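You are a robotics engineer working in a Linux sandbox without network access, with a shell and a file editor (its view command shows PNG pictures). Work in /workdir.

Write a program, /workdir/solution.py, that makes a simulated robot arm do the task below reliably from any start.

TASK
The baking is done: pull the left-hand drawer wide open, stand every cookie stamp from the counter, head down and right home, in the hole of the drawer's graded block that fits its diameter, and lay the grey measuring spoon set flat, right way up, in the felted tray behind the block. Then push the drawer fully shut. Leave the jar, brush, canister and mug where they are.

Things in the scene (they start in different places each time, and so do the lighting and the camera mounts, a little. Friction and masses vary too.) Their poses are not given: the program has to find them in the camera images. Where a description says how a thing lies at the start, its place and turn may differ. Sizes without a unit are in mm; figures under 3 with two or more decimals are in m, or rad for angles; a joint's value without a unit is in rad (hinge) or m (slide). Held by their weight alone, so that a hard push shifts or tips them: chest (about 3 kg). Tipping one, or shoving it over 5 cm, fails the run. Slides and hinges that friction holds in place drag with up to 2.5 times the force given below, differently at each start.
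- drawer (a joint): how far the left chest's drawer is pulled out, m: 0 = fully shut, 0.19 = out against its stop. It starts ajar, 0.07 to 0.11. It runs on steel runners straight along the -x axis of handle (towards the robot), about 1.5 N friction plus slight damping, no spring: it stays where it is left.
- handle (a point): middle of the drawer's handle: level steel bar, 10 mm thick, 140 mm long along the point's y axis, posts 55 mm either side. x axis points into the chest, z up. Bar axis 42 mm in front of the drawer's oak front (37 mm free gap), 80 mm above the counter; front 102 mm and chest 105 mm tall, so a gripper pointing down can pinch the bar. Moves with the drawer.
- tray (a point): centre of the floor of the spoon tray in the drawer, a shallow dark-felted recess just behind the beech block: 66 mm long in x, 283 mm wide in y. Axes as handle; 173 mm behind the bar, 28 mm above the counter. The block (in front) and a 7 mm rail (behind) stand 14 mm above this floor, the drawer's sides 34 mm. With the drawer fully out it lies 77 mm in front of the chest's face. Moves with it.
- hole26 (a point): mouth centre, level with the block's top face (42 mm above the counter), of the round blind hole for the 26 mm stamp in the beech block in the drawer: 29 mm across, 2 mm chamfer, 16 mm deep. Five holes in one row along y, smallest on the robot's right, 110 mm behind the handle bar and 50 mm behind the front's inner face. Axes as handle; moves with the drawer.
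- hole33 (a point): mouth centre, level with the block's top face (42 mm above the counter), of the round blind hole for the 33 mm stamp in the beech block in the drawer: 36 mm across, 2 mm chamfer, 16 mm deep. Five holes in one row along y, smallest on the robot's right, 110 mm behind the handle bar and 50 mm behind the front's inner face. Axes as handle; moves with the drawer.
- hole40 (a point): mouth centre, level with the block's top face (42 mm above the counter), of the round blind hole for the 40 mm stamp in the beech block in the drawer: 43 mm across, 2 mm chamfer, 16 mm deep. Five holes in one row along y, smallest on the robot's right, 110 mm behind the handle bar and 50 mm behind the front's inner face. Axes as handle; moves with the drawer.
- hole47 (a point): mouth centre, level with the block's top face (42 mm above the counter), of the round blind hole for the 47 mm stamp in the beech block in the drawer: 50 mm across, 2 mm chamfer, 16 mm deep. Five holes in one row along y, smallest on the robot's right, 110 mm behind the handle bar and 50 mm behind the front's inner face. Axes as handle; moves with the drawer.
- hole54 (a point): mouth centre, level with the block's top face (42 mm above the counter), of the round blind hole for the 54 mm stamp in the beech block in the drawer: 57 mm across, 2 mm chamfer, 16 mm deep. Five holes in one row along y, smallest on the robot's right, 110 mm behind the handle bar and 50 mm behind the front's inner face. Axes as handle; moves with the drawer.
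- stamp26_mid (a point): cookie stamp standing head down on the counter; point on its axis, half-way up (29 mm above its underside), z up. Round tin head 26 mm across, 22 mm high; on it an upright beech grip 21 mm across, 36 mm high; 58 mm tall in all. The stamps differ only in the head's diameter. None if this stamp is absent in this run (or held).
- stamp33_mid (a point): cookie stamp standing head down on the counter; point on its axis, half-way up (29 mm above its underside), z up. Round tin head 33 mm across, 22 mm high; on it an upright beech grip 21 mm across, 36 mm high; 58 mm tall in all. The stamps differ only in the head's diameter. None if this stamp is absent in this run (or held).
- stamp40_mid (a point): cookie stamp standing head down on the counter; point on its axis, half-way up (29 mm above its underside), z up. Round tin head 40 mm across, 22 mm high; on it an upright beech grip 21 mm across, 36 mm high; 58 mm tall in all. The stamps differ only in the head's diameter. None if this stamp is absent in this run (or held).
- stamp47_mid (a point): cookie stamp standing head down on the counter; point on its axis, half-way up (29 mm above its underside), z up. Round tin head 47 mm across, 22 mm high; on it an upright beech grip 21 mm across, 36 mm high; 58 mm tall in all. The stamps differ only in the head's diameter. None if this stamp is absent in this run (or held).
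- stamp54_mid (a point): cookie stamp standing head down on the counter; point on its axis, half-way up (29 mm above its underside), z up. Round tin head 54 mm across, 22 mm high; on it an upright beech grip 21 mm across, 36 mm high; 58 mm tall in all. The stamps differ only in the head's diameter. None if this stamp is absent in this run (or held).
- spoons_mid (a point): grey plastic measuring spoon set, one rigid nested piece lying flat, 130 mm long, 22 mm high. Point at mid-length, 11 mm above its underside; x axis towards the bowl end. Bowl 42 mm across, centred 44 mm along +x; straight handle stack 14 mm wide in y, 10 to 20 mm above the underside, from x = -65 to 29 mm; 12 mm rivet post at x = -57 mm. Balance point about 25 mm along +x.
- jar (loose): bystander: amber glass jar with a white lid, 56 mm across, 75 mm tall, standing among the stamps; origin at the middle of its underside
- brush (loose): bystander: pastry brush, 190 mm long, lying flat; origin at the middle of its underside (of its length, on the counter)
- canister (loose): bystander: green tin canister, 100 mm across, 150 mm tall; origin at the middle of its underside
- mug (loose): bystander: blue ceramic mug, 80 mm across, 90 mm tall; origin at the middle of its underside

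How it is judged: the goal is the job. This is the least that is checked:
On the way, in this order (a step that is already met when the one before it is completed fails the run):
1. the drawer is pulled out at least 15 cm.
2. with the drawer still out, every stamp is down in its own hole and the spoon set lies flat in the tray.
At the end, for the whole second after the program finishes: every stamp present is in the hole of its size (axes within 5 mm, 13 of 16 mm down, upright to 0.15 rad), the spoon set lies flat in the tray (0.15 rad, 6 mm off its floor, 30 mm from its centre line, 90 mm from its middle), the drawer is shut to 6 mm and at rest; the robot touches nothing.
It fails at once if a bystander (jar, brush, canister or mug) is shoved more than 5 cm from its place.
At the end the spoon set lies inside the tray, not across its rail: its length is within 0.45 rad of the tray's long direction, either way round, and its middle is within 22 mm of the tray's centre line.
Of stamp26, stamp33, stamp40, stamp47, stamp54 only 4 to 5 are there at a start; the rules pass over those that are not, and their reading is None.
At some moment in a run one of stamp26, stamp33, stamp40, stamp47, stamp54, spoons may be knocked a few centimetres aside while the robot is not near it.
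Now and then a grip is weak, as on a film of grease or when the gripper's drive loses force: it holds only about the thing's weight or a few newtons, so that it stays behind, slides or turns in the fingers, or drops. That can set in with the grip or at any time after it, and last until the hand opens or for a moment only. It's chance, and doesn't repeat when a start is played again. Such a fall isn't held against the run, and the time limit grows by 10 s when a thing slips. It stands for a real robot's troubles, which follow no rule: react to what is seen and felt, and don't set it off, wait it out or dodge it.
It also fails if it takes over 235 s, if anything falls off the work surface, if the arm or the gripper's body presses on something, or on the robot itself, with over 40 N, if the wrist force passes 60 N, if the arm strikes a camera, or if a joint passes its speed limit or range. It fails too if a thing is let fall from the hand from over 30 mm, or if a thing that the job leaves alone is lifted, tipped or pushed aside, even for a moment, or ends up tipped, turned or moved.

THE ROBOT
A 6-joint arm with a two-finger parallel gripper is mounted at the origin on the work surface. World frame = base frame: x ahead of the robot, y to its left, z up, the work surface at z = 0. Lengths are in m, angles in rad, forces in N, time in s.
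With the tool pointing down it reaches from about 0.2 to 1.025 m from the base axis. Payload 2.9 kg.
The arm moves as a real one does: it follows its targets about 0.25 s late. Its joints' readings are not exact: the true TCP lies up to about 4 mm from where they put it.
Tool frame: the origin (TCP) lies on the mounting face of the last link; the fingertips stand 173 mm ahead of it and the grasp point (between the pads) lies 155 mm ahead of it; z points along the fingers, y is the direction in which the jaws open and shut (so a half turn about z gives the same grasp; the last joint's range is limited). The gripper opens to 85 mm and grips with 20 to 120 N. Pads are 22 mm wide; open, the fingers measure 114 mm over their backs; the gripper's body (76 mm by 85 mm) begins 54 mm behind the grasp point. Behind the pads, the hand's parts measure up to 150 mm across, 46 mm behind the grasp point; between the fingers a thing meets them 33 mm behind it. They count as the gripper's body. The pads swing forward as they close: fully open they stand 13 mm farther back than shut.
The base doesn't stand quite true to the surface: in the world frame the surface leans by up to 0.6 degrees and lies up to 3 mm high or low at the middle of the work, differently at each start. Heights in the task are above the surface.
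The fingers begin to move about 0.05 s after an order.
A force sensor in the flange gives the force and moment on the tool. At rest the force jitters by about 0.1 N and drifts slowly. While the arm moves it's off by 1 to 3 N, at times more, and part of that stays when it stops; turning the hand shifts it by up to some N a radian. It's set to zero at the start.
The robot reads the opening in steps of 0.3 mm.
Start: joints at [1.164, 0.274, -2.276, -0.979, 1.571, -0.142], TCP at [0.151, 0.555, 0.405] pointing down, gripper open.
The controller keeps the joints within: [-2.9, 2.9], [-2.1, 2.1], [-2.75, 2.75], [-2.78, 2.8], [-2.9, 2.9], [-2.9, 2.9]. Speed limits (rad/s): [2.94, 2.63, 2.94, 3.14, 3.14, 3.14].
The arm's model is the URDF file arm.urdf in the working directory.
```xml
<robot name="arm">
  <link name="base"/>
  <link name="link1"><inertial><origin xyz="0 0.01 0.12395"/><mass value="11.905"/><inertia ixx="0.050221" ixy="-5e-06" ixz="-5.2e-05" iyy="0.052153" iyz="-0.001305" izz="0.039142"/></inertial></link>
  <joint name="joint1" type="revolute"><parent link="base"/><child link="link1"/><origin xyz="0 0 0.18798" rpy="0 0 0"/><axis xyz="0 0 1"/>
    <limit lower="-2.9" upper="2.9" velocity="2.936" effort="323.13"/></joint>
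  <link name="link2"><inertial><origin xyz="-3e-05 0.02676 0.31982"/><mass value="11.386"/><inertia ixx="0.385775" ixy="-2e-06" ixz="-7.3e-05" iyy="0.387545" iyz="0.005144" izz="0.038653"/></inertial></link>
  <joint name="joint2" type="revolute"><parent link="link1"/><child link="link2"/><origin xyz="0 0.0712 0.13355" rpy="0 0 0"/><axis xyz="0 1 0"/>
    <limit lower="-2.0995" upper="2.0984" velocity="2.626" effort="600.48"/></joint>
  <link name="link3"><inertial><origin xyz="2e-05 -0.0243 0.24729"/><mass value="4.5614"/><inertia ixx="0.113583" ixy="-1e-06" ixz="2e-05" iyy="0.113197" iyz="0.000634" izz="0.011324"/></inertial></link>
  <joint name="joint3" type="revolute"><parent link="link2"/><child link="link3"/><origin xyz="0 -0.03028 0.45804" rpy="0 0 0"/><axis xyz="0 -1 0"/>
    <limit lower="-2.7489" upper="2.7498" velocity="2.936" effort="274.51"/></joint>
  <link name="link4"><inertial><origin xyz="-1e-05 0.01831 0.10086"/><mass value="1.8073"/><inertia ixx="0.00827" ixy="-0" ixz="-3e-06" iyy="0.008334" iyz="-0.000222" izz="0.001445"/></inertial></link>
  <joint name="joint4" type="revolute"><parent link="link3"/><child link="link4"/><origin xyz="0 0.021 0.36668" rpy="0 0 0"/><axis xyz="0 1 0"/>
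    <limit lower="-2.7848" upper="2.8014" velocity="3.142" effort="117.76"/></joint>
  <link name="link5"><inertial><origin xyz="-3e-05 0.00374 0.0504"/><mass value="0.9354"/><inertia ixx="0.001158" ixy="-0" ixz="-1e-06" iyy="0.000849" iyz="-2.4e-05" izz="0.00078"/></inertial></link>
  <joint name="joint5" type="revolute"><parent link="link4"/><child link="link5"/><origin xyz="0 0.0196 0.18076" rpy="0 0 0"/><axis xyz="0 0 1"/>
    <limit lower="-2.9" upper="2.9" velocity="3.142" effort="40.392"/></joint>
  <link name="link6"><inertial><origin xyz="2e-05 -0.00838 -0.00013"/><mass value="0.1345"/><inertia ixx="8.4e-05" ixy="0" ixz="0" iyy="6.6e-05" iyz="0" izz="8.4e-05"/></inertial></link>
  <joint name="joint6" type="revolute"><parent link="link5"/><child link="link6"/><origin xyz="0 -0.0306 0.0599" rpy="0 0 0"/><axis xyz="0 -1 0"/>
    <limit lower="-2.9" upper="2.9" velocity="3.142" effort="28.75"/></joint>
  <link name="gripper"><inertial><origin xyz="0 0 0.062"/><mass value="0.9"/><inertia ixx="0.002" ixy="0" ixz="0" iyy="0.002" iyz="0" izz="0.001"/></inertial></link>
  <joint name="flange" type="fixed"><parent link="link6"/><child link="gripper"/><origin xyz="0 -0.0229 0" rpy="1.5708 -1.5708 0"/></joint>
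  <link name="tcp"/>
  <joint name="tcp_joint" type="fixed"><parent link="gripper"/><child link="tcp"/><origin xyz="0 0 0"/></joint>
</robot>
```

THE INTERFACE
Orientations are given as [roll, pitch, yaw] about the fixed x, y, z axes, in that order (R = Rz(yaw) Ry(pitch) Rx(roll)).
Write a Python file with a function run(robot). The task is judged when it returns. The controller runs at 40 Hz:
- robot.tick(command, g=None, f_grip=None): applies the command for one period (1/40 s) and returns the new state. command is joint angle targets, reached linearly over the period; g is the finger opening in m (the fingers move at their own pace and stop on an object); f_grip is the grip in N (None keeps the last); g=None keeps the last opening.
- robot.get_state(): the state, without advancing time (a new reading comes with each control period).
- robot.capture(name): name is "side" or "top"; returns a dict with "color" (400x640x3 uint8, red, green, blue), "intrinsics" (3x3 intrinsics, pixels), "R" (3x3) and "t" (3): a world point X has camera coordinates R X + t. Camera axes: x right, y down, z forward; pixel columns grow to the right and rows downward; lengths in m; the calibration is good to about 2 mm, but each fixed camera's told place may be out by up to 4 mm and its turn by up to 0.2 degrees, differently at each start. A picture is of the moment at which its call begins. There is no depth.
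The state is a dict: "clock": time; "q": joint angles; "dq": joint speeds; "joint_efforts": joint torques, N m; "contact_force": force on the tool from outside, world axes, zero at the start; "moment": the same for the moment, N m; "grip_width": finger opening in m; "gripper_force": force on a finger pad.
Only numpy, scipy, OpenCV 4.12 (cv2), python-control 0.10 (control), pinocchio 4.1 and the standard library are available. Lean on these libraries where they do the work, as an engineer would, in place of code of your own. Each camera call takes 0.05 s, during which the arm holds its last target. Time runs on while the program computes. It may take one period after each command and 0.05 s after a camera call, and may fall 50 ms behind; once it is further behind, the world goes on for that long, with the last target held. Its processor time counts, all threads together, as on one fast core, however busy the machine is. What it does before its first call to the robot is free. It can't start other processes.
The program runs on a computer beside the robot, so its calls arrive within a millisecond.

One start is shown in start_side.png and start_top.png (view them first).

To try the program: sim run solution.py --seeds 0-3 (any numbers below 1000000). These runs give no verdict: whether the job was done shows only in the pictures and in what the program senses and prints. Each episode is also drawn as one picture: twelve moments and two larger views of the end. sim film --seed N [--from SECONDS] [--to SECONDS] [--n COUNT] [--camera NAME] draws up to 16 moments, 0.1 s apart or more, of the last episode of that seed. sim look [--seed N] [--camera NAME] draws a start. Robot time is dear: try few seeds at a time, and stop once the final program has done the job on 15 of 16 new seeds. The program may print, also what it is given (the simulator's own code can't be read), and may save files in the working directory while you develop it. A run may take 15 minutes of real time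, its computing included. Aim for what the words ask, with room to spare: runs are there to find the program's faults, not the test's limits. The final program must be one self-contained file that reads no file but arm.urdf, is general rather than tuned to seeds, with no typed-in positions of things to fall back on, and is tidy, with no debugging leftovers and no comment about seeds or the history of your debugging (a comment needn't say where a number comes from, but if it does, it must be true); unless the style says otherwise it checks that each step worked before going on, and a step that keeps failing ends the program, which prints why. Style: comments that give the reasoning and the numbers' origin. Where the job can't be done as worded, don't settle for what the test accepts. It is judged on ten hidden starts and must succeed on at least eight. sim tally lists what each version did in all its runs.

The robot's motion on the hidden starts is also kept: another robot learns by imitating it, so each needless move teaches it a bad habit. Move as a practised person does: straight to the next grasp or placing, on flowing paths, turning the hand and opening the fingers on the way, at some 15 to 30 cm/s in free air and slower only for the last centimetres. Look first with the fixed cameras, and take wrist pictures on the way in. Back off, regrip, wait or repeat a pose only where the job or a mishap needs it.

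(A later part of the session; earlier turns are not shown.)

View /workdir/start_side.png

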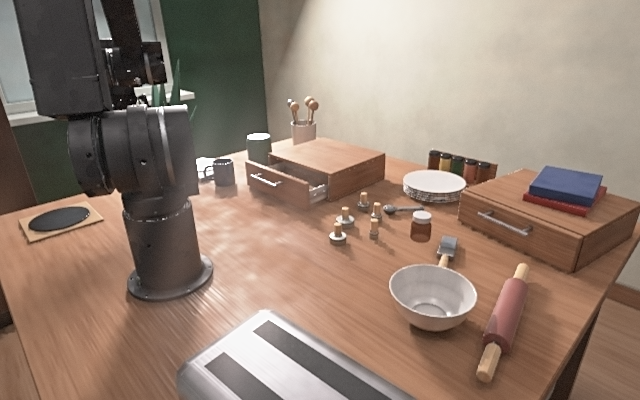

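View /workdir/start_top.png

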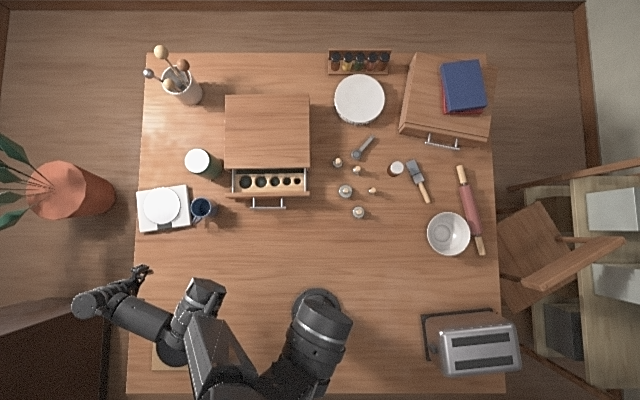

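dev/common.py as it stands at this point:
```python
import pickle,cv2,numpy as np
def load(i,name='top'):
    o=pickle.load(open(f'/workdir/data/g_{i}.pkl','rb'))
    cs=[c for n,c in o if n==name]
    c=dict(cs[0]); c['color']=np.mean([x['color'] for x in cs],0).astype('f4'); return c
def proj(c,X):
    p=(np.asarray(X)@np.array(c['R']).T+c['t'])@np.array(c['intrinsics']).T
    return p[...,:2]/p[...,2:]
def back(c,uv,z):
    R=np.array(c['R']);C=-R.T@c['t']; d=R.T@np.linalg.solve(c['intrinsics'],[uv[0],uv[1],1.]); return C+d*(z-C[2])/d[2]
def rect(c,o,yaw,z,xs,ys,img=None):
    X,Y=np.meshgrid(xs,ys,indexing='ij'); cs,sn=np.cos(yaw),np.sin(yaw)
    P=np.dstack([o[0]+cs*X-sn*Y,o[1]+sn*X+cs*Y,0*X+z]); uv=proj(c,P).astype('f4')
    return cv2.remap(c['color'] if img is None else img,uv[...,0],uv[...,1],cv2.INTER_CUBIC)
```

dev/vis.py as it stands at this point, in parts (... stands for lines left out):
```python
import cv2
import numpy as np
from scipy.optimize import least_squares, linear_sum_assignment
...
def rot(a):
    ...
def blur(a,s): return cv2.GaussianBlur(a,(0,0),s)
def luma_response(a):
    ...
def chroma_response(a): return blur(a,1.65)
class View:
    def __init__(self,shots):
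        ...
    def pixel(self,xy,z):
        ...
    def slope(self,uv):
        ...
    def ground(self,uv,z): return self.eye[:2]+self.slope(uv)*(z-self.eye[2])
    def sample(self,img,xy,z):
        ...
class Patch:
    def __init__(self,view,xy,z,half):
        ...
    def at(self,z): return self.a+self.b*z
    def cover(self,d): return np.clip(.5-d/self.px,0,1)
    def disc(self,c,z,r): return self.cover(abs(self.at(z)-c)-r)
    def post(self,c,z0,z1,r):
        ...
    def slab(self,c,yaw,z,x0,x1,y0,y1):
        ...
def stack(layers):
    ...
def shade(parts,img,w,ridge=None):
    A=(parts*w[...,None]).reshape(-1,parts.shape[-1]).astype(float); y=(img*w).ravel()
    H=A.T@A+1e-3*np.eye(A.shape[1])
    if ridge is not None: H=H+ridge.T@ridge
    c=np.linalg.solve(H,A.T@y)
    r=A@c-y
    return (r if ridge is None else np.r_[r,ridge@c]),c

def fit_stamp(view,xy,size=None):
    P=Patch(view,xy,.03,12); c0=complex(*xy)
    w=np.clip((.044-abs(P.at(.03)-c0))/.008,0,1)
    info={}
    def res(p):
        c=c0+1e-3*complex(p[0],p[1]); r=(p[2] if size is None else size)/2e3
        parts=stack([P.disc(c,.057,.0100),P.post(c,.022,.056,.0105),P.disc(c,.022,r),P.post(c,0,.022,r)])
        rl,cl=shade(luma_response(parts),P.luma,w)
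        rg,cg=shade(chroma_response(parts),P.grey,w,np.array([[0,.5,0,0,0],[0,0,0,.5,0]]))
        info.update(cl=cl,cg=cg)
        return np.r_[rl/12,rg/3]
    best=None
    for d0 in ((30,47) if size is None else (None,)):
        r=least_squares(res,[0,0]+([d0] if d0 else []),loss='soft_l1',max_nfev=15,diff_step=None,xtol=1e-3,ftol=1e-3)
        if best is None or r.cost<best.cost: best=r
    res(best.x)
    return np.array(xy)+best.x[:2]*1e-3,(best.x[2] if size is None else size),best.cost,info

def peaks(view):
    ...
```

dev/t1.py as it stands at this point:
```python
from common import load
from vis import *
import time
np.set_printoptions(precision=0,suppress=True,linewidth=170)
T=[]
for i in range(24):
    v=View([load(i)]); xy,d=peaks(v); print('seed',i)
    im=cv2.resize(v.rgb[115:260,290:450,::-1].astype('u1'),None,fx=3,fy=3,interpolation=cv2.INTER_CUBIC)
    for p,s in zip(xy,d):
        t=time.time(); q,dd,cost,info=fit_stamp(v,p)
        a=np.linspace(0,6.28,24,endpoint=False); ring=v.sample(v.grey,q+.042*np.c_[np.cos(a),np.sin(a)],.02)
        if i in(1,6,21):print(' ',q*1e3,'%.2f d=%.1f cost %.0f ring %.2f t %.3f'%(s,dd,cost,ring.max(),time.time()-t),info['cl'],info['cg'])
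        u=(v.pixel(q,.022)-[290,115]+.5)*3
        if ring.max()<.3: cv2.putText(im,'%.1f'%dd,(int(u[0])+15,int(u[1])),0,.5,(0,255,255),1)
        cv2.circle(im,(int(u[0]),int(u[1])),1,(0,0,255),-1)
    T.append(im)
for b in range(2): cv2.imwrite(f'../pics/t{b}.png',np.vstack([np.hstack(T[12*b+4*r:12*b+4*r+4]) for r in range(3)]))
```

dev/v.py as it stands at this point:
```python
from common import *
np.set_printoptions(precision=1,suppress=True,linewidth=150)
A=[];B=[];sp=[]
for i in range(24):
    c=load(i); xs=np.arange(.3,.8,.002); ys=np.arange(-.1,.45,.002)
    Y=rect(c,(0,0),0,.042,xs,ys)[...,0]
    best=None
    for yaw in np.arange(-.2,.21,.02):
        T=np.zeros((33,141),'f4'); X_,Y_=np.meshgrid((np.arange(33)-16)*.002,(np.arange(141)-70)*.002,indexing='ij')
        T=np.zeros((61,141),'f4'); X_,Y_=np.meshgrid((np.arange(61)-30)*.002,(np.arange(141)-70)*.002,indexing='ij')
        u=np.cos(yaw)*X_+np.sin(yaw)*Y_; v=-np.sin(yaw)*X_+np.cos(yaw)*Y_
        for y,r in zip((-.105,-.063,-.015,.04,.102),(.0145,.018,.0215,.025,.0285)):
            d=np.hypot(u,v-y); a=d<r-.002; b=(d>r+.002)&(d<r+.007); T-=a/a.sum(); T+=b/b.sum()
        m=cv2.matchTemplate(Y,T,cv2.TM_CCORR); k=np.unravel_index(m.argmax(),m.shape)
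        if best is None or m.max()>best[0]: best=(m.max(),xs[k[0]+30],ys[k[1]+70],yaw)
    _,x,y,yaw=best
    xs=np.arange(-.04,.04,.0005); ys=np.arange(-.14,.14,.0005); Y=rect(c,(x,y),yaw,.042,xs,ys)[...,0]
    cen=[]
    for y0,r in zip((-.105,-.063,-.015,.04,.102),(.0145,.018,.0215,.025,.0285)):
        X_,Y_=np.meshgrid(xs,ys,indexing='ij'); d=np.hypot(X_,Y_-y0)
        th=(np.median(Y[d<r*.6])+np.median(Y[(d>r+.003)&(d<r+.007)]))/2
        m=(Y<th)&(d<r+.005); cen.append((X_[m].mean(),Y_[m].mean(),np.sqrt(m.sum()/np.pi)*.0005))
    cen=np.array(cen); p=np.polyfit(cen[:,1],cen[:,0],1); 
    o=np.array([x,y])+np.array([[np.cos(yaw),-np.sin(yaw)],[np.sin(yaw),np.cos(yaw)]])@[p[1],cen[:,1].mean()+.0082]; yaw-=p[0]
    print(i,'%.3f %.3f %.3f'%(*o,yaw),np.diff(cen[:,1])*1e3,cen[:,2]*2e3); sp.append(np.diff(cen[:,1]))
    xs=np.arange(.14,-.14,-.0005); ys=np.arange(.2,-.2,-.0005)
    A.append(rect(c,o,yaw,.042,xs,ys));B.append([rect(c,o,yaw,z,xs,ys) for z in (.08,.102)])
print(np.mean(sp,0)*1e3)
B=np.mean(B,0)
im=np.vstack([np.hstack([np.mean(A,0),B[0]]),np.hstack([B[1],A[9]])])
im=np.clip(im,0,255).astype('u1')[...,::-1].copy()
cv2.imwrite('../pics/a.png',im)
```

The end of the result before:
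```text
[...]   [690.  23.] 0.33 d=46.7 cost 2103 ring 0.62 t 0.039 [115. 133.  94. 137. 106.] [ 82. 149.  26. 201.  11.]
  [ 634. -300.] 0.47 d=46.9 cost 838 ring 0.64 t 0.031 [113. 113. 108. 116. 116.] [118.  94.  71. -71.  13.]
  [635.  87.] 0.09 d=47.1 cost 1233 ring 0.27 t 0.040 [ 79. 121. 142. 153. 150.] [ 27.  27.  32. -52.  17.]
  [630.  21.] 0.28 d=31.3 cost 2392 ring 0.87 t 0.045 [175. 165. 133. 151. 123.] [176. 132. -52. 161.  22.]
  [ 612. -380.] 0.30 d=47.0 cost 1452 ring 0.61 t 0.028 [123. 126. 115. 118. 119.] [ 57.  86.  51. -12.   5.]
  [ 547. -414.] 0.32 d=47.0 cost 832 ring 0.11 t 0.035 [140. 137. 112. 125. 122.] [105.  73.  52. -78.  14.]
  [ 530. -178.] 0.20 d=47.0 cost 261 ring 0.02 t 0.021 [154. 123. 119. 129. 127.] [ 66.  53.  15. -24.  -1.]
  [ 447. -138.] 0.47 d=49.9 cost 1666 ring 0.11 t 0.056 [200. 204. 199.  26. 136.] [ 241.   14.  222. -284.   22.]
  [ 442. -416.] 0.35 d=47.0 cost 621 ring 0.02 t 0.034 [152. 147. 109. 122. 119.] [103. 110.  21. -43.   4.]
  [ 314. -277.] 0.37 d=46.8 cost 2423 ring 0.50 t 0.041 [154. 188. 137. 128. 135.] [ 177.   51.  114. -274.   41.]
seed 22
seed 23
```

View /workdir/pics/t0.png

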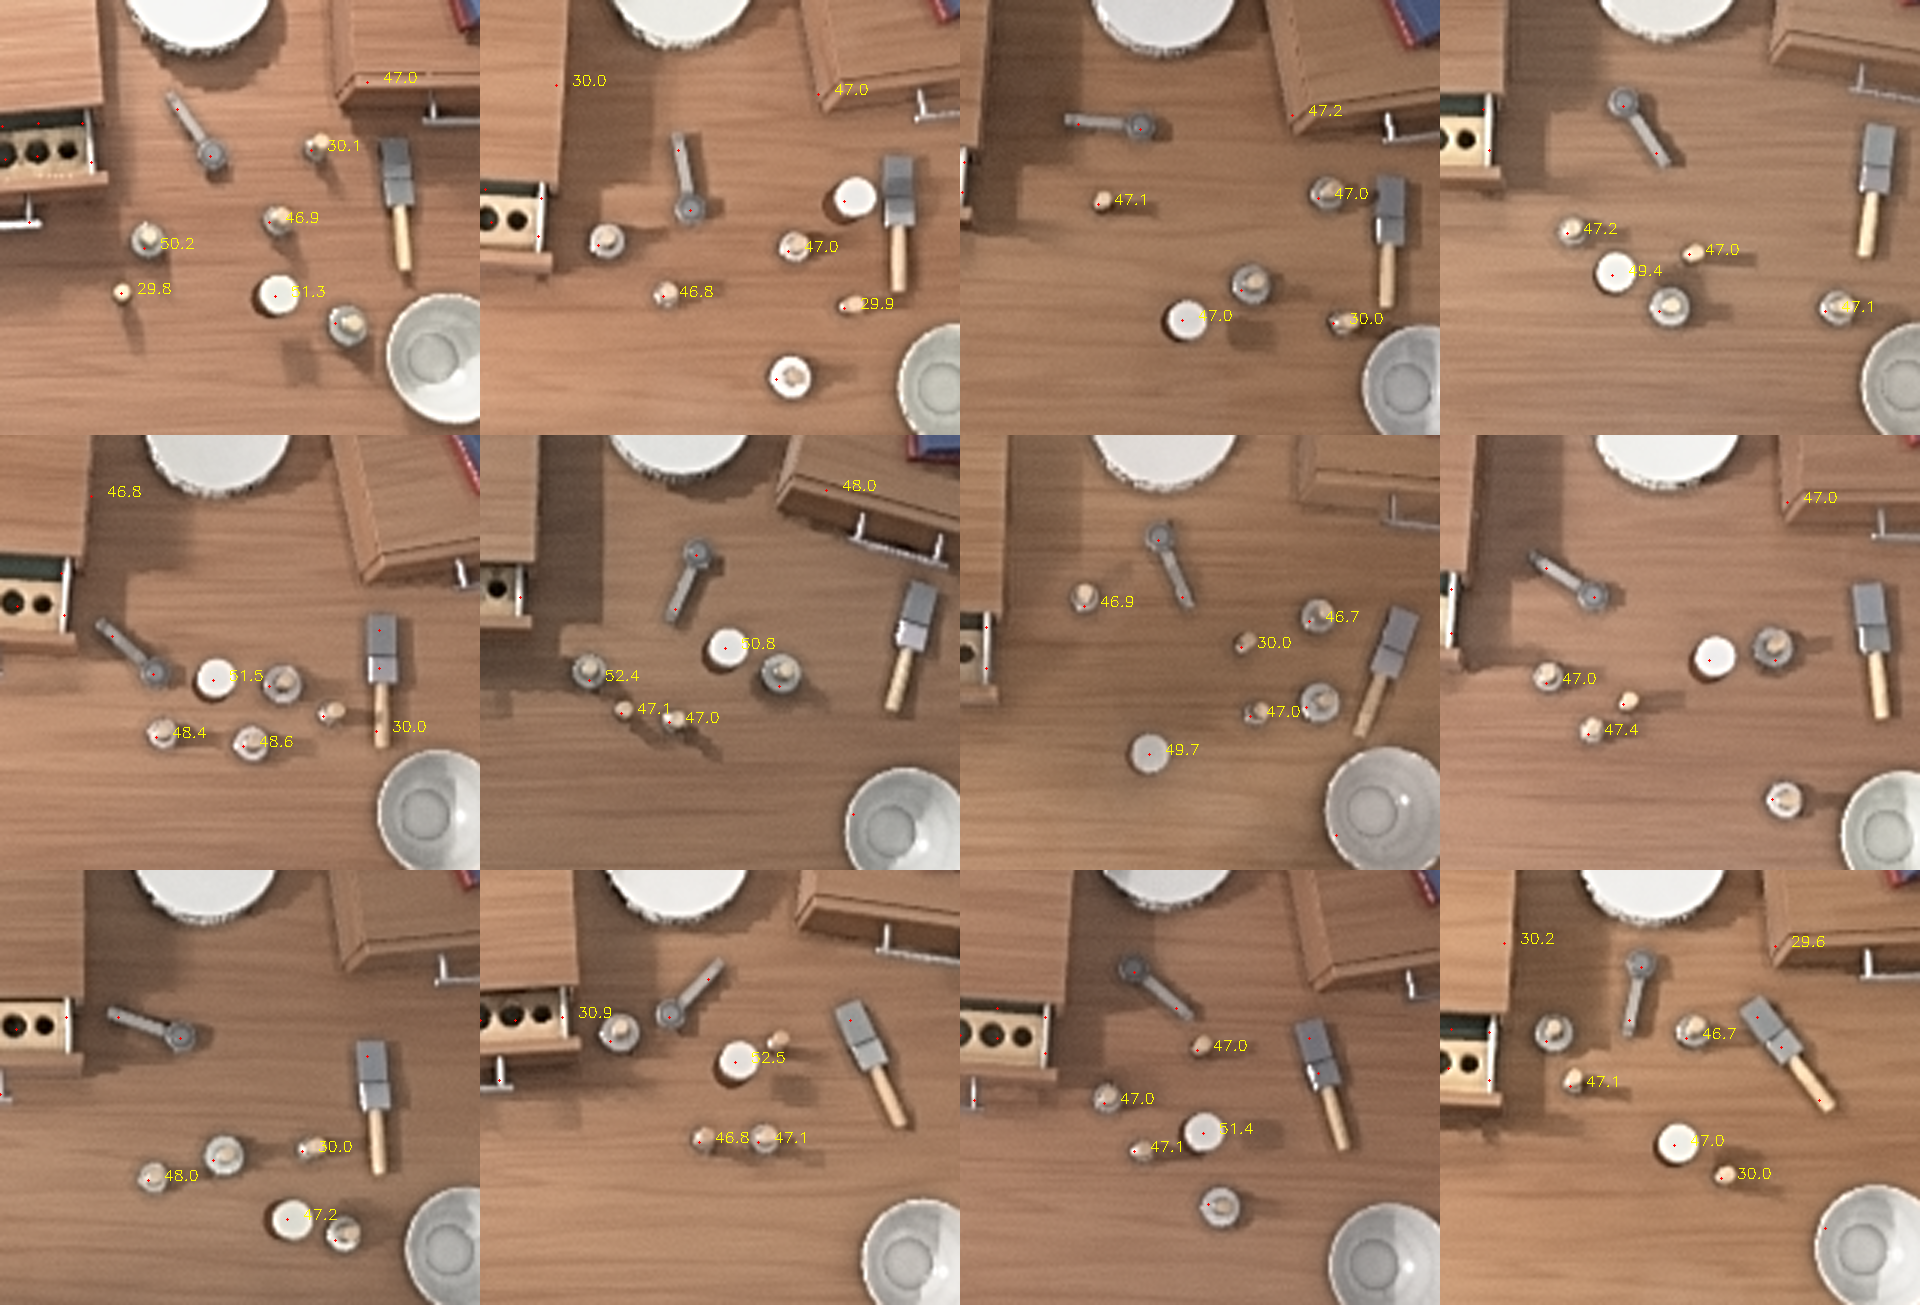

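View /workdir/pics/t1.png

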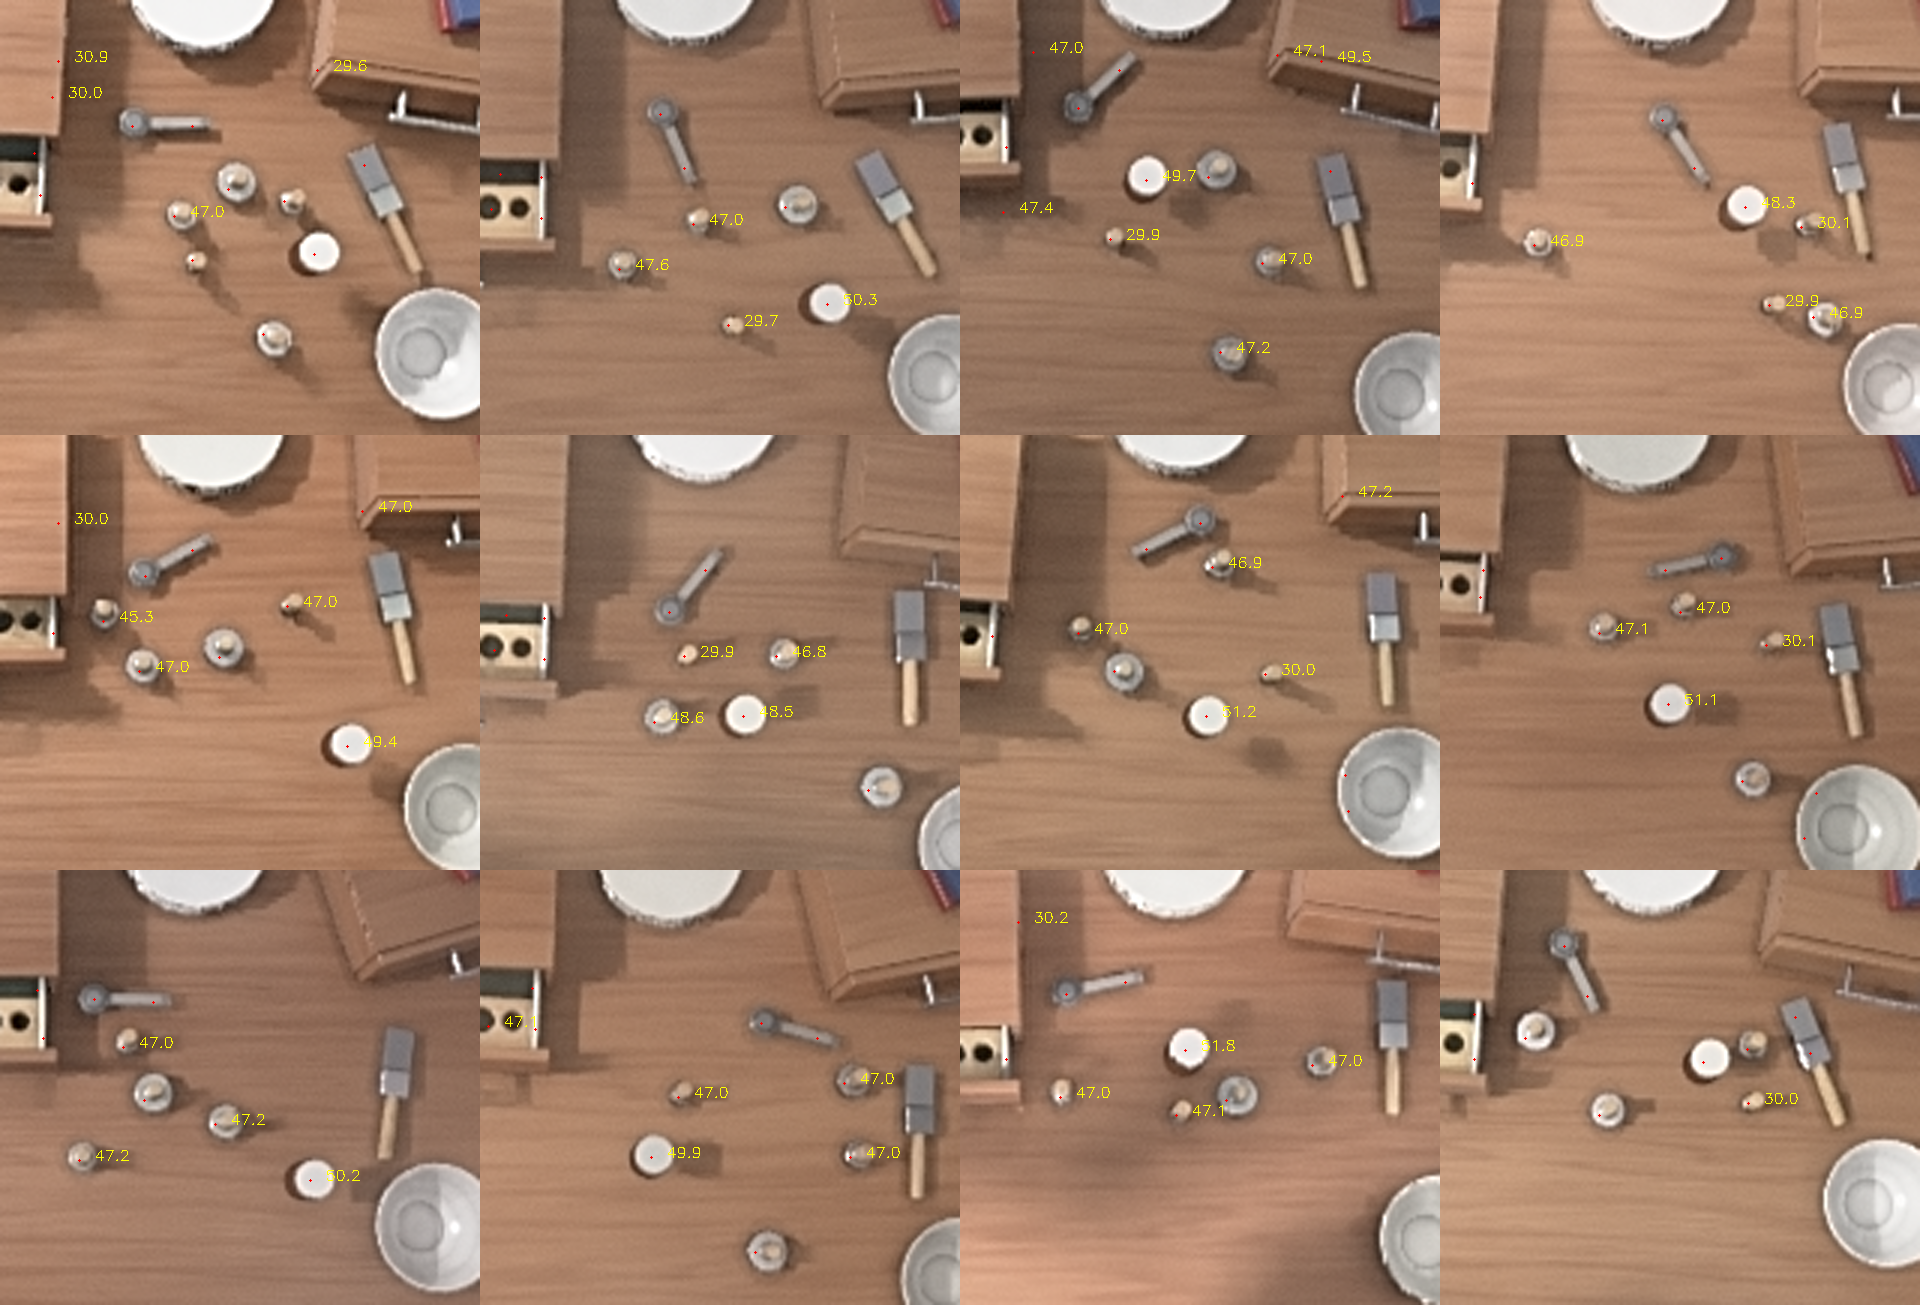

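```bash
cd /workdir/dev; python3 - <<'E'
s=open('vis.py').read()
s=s[:s.index('def fit_stamp')]
s+='''
def refine(res,p,rounds=8,reach=3.):
    p=np.array(p,float); r=res(p); cost=lambda r:np.log1p(r*r/4).sum()*4
    for _ in range(rounds):
        J=np.column_stack([(res(p+d)-r)/.25 for d in .25*np.eye(len(p))])
        Jw=J.T/(1+r*r/4)
        step=-1.3*np.linalg.solve(Jw@J+1e-3*np.eye(len(p)),Jw@r)
        step*=min(1,reach/(abs(step).max()+1e-9))
        r2=res(p+step)
        if cost(r2)>cost(r):
            step*=.4; r2=res(p+step)
            if cost(r2)>cost(r): break
        p,r=p+step,r2
        if abs(step).max()<.06: break
    return p,cost(r)
RIDGE=np.array([[0,.7,0,0,0],[0,0,0,.7,0]])
def fit_stamp(view,xy,size=None,d0=36):
    P=Patch(view,xy,.03,12); c0=complex(*xy)
    w=np.clip((.041-abs(P.at(.03)-c0))/.008,0,1)
    info={}
    def res(p):
        c=c0+1e-3*complex(p[0],p[1]); r=(p[2] if size is None else size)/2e3
        parts=stack([P.disc(c,.057,.0098),P.post(c,.022,.056,.0105),P.disc(c,.022,r),P.post(c,0,.022,r)])
        rl,cl=shade(luma_response(parts),P.luma,w)
        rg,cg=shade(chroma_response(parts),P.grey,w,np.array([[-.3,.7,0,0,0],[0,0,0,.7,-.7]]))
        info.update(cl=cl,cg=cg)
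        return np.r_[rl/10,rg/3]
    p,cost=refine(res,[0,0]+([d0] if size is None else []),12)
    res(p)
    return np.array(xy)+p[:2]*1e-3,(p[2] if size is None else size),cost,info

def peaks(view):
    g=view.grey; d=blur(g,1.6)
    m=(d==cv2.dilate(d,np.ones((7,7))))&(d>.11)
    v,u=np.nonzero(m); xy=view.ground(np.c_[u,v],.035)
    k=(xy[:,0]>.28)&(xy[:,0]<.78)&(xy[:,1]>-.45)&(xy[:,1]<.12)
    out=[];D=[]
    for a,b in zip(u[k],v[k]):
        sub=g[b-14:b+15,a-14:a+15]
        n,lab,st,cen=cv2.connectedComponentsWithStats((sub>.55*d[b,a]).astype('u1'),connectivity=4)
        l=lab[14,14]
        if l==0 or st[l,2:4].max()>18: continue
        p=view.ground(cen[l]+[a-14,b-14],.03)
        if all(np.linalg.norm(p-o)>.015 for o in out): out.append(p); D.append(2*np.sqrt(st[l,4]/np.pi)*4.1)
    return out,D
'''
open('vis.py','w').write(s)
E
sed -i 's/fit_stamp(v,p)/fit_stamp(v,p,d0=max(s,26))/; s/if ring.max()<.3: //; s/if i in(1,6,21):/if i in(1,6,9,21):/' t1.py; OMP_NUM_THREADS=1 python3 t1.py | grep -v seed
```

View /workdir/pics/t0.png

View /workdir/pics/t1.png

```text
  [501. -72.] 53.15 d=47.6 cost 1112 ring 0.04 t 0.035 [213. 147. 181.  93. 101.] [103.  36. 168.   5.   1.]
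  [ 491. -330.] 43.15 d=39.1 cost 811 ring -0.01 t 0.029 [203. 185. 198. 114. 118.] [ 81.  82. 201.  28.  -6.]
  [ 426. -151.] 36.13 d=30.8 cost 620 ring 0.00 t 0.012 [208. 171. 174. 136. 129.] [103.  52. 222.  -0.  -3.]
  [ 409. -400.] 32.05 d=26.1 cost 463 ring -0.00 t 0.011 [203. 181.  90. 112. 131.] [ 79.  52. 104.  27.  -4.]
  [ 313. -318.] 60.67 d=53.5 cost 1313 ring 0.02 t 0.026 [195. 182. 231. 121. 118.] [ 52.  33. 263.  28.  -3.]
  [616. -71.] 40.33 d=37.7 cost 402 ring 0.03 t 0.060 [187. 151. 141.  95. 107.] [ 67.  56. 130.  26.   3.]
  [ 595. -399.] 47.63 d=47.2 cost 362 ring -0.00 t 0.040 [163. 117. 134.  85.  95.] [ 62.  52. 116.  16.  -2.]
  [ 550. -292.] 30.69 d=27.3 cost 225 ring 0.01 t 0.037 [143. 134.  75.  93. 103.] [59. 42. 61.  5. -1.]
  [ 471. -398.] 55.71 d=53.4 cost 649 ring -0.00 t 0.043 [159. 134. 154.  87. 102.] [ 46.  55. 146.  34.  -3.]
  [ 454. -309.] 33.68 d=30.8 cost 384 ring -0.03 t 0.049 [158. 118. 134.  98. 108.] [ 50.  26. 155.  18.  -4.]
  [ 398. -163.] 53.75 d=51.0 cost 416 ring 0.07 t 0.045 [179. 179. 178. 119. 108.] [172.  90. 169.  -8.   5.]
  [644.  -7.] 40.33 d=48.0 cost 2806 ring 0.25 t 0.049 [157. 162. 112. 148.  88.] [ 98. 142.  17. 116.   4.]
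  [645. 115.] 32.71 d=41.3 cost 2438 ring 0.49 t 0.043 [ 56.  47.  51. 192. 140.] [ 8. 24. 35. 68. 19.]
  [619. -88.] 57.78 d=54.1 cost 858 ring 0.06 t 0.033 [200. 145. 158.  73.  80.] [ 69.  52. 146.  -1.   2.]
  [ 575. -257.] 53.95 d=54.4 cost 809 ring 0.22 t 0.028 [223. 223. 222.  97. 116.] [223. 172. 212. -26.  -8.]
  [ 464. -199.] 32.05 d=28.7 cost 640 ring 0.00 t 0.081 [174. 175. 143.  99. 125.] [ 32.  33. 235. -12.  -3.]
  [ 461. -286.] 41.12 d=38.7 cost 537 ring -0.00 t 0.045 [187. 173. 160. 103. 114.] [ 55.  52. 159.  -0.  -1.]
  [ 550. -427.] 42.40 d=45.3 cost 402 ring 0.02 t 0.013 [162. 135. 126.  91. 113.] [ 35.  49. 103.   3.  -1.]
  [ 534. -179.] 32.05 d=27.3 cost 390 ring 0.02 t 0.009 [160. 141. 108.  97. 123.] [ 52.  33. 144.   2.  -1.]
  [ 451. -142.] 53.75 d=52.2 cost 525 ring 0.05 t 0.008 [202. 203. 202. 114. 115.] [205. 130. 199.  -0.   1.]
  [ 445. -424.] 36.13 d=45.2 cost 651 ring -0.00 t 0.023 [150. 147. 113. 112. 115.] [ 34. 105.  68. -26.  -5.]
  [ 314. -293.] 57.41 d=51.8 cost 839 ring 0.05 t 0.024 [170. 140. 162.  98. 108.] [ 39.  64. 154.  26.   3.]
```

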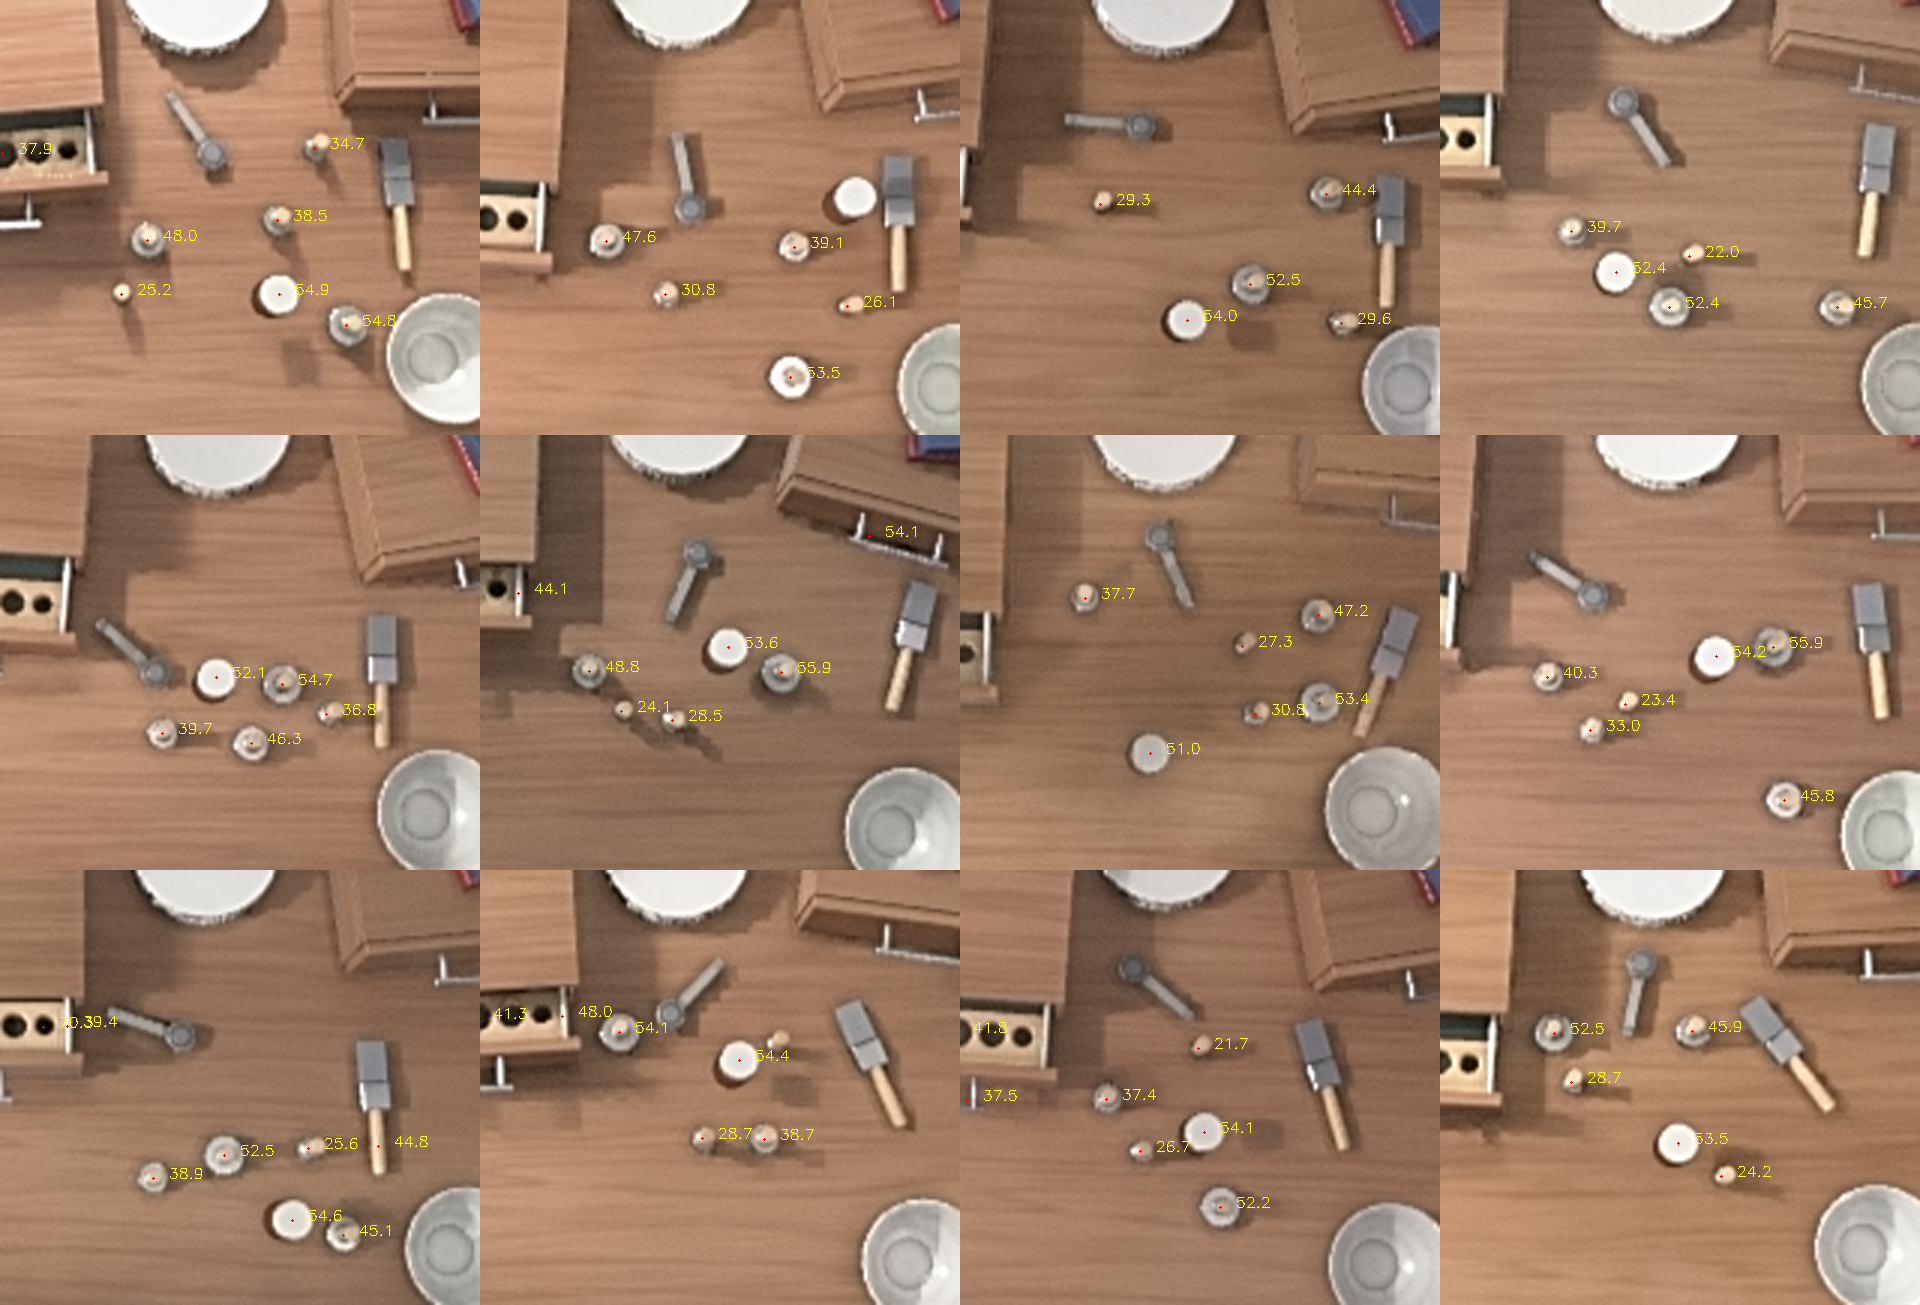

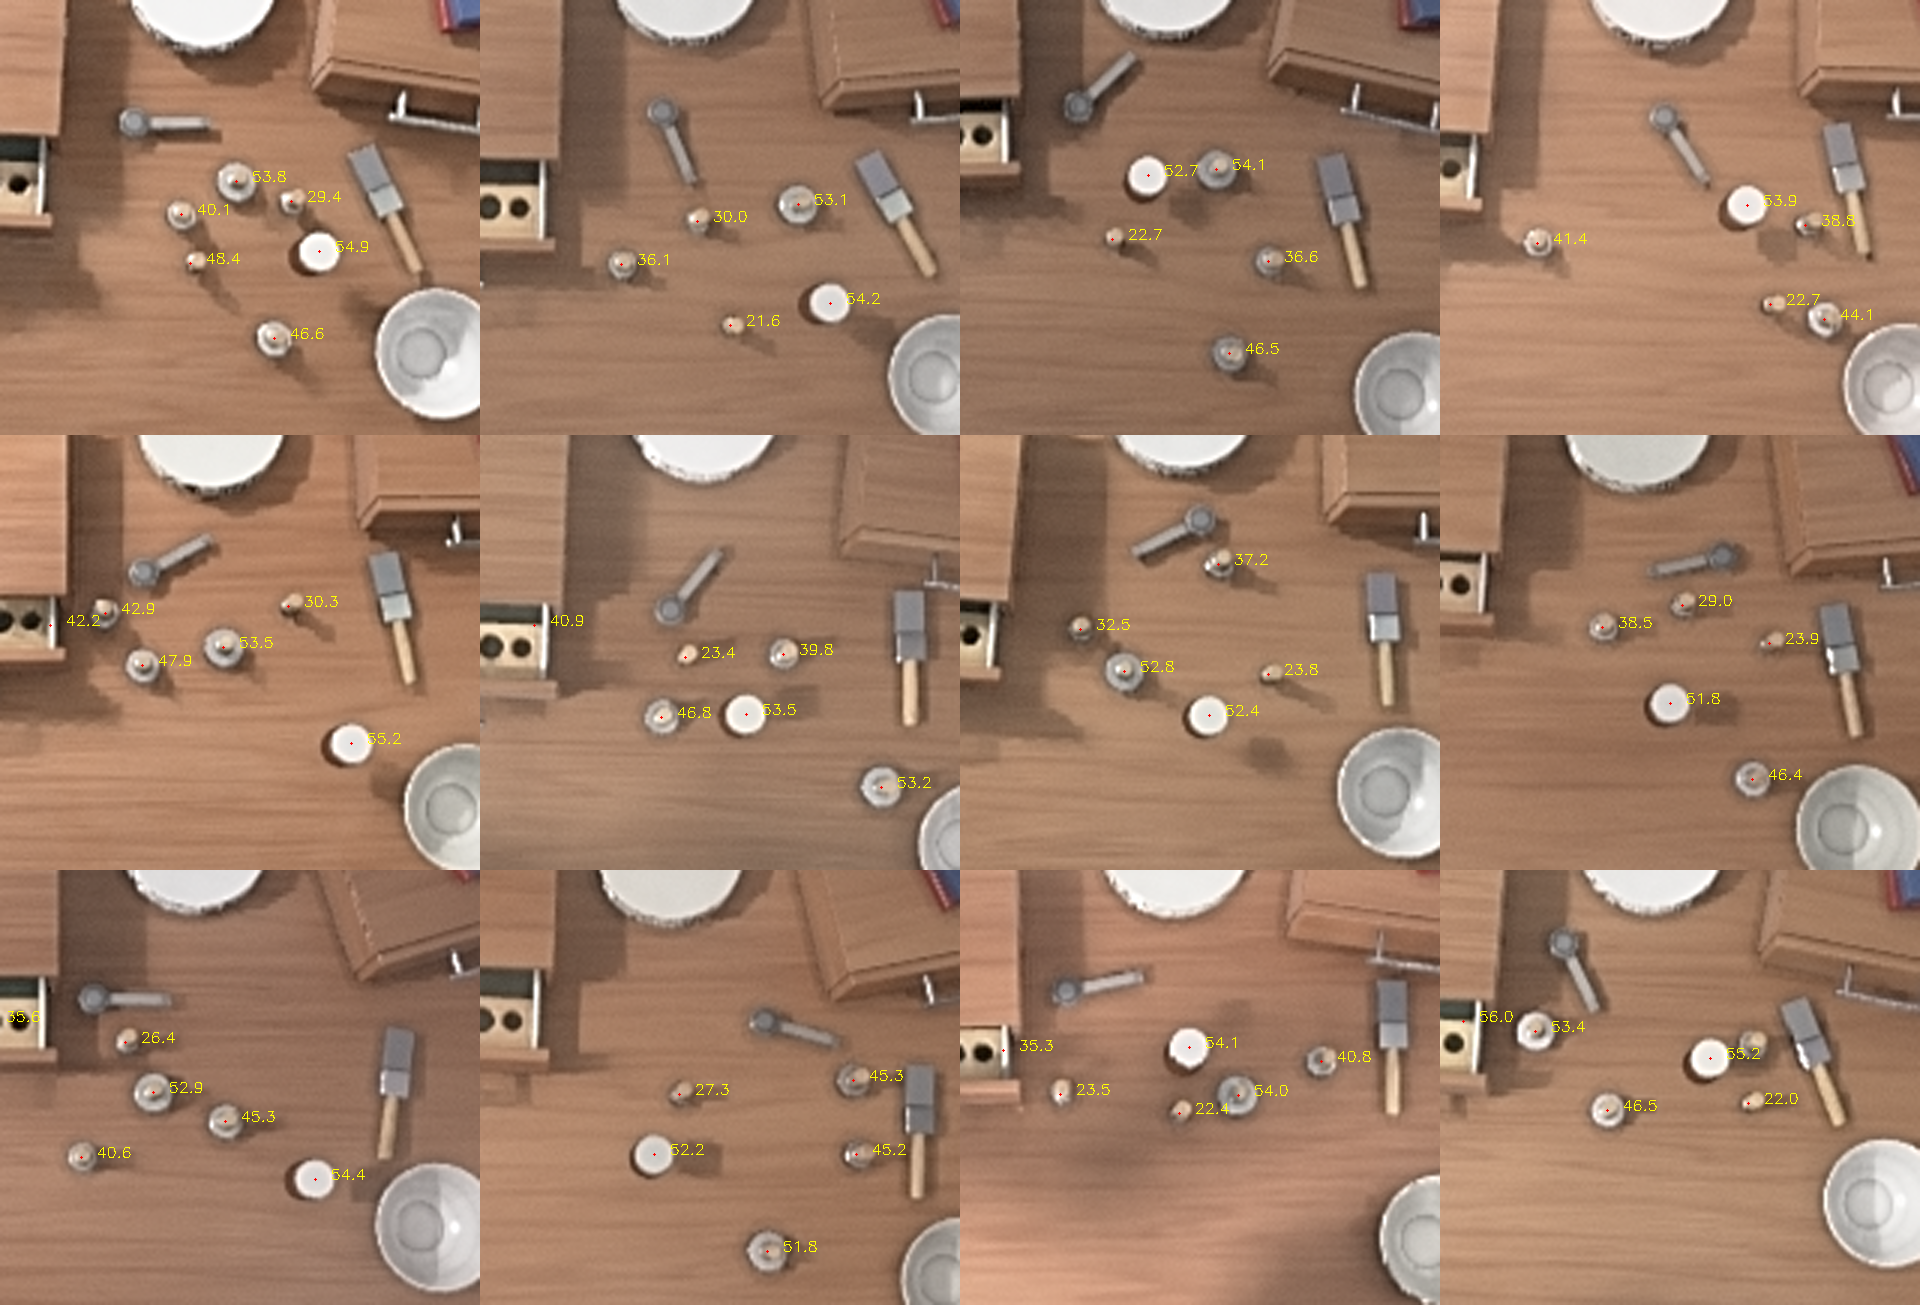

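```bash
cd /workdir/dev; cat > t2.py <<'E'
from common import load
from vis import *
T=[]
for i in (0,2,6,10,12,21,22,18,15,4):
    v=View([load(i)]); s=View([load(i,'side')]); xy,d=peaks(v)
    for p,dd in zip(xy,d):
        if dd>43 or p[1]>-.02: continue
        q,dd,cost,info=fit_stamp(v,p,d0=dd)
        u,w=np.round(v.pixel(q,.03)).astype(int); a=cv2.resize(v.rgb[w-9:w+10,u-9:u+10,::-1].astype('u1'),(190,190),interpolation=cv2.INTER_NEAREST)
        u,w=np.round(s.pixel(q,.028)).astype(int); b=s.rgb[w-19:w+19,u-19:u+19,::-1]; b=cv2.resize(np.clip(b*120/b.mean(),0,255).astype('u1'),(190,190),interpolation=cv2.INTER_NEAREST)
        cv2.putText(a,'%d: %.1f'%(i,dd),(2,15),0,.5,(0,255,255),1)
        T.append(np.hstack([a,b]))
while len(T)%5:T.append(T[0]*0)
cv2.imwrite('../pics/a.png',np.vstack([np.hstack(T[r:r+5]) for r in range(0,len(T),5)]))
E
python3 t2.py
```

View /workdir/pics/a.png

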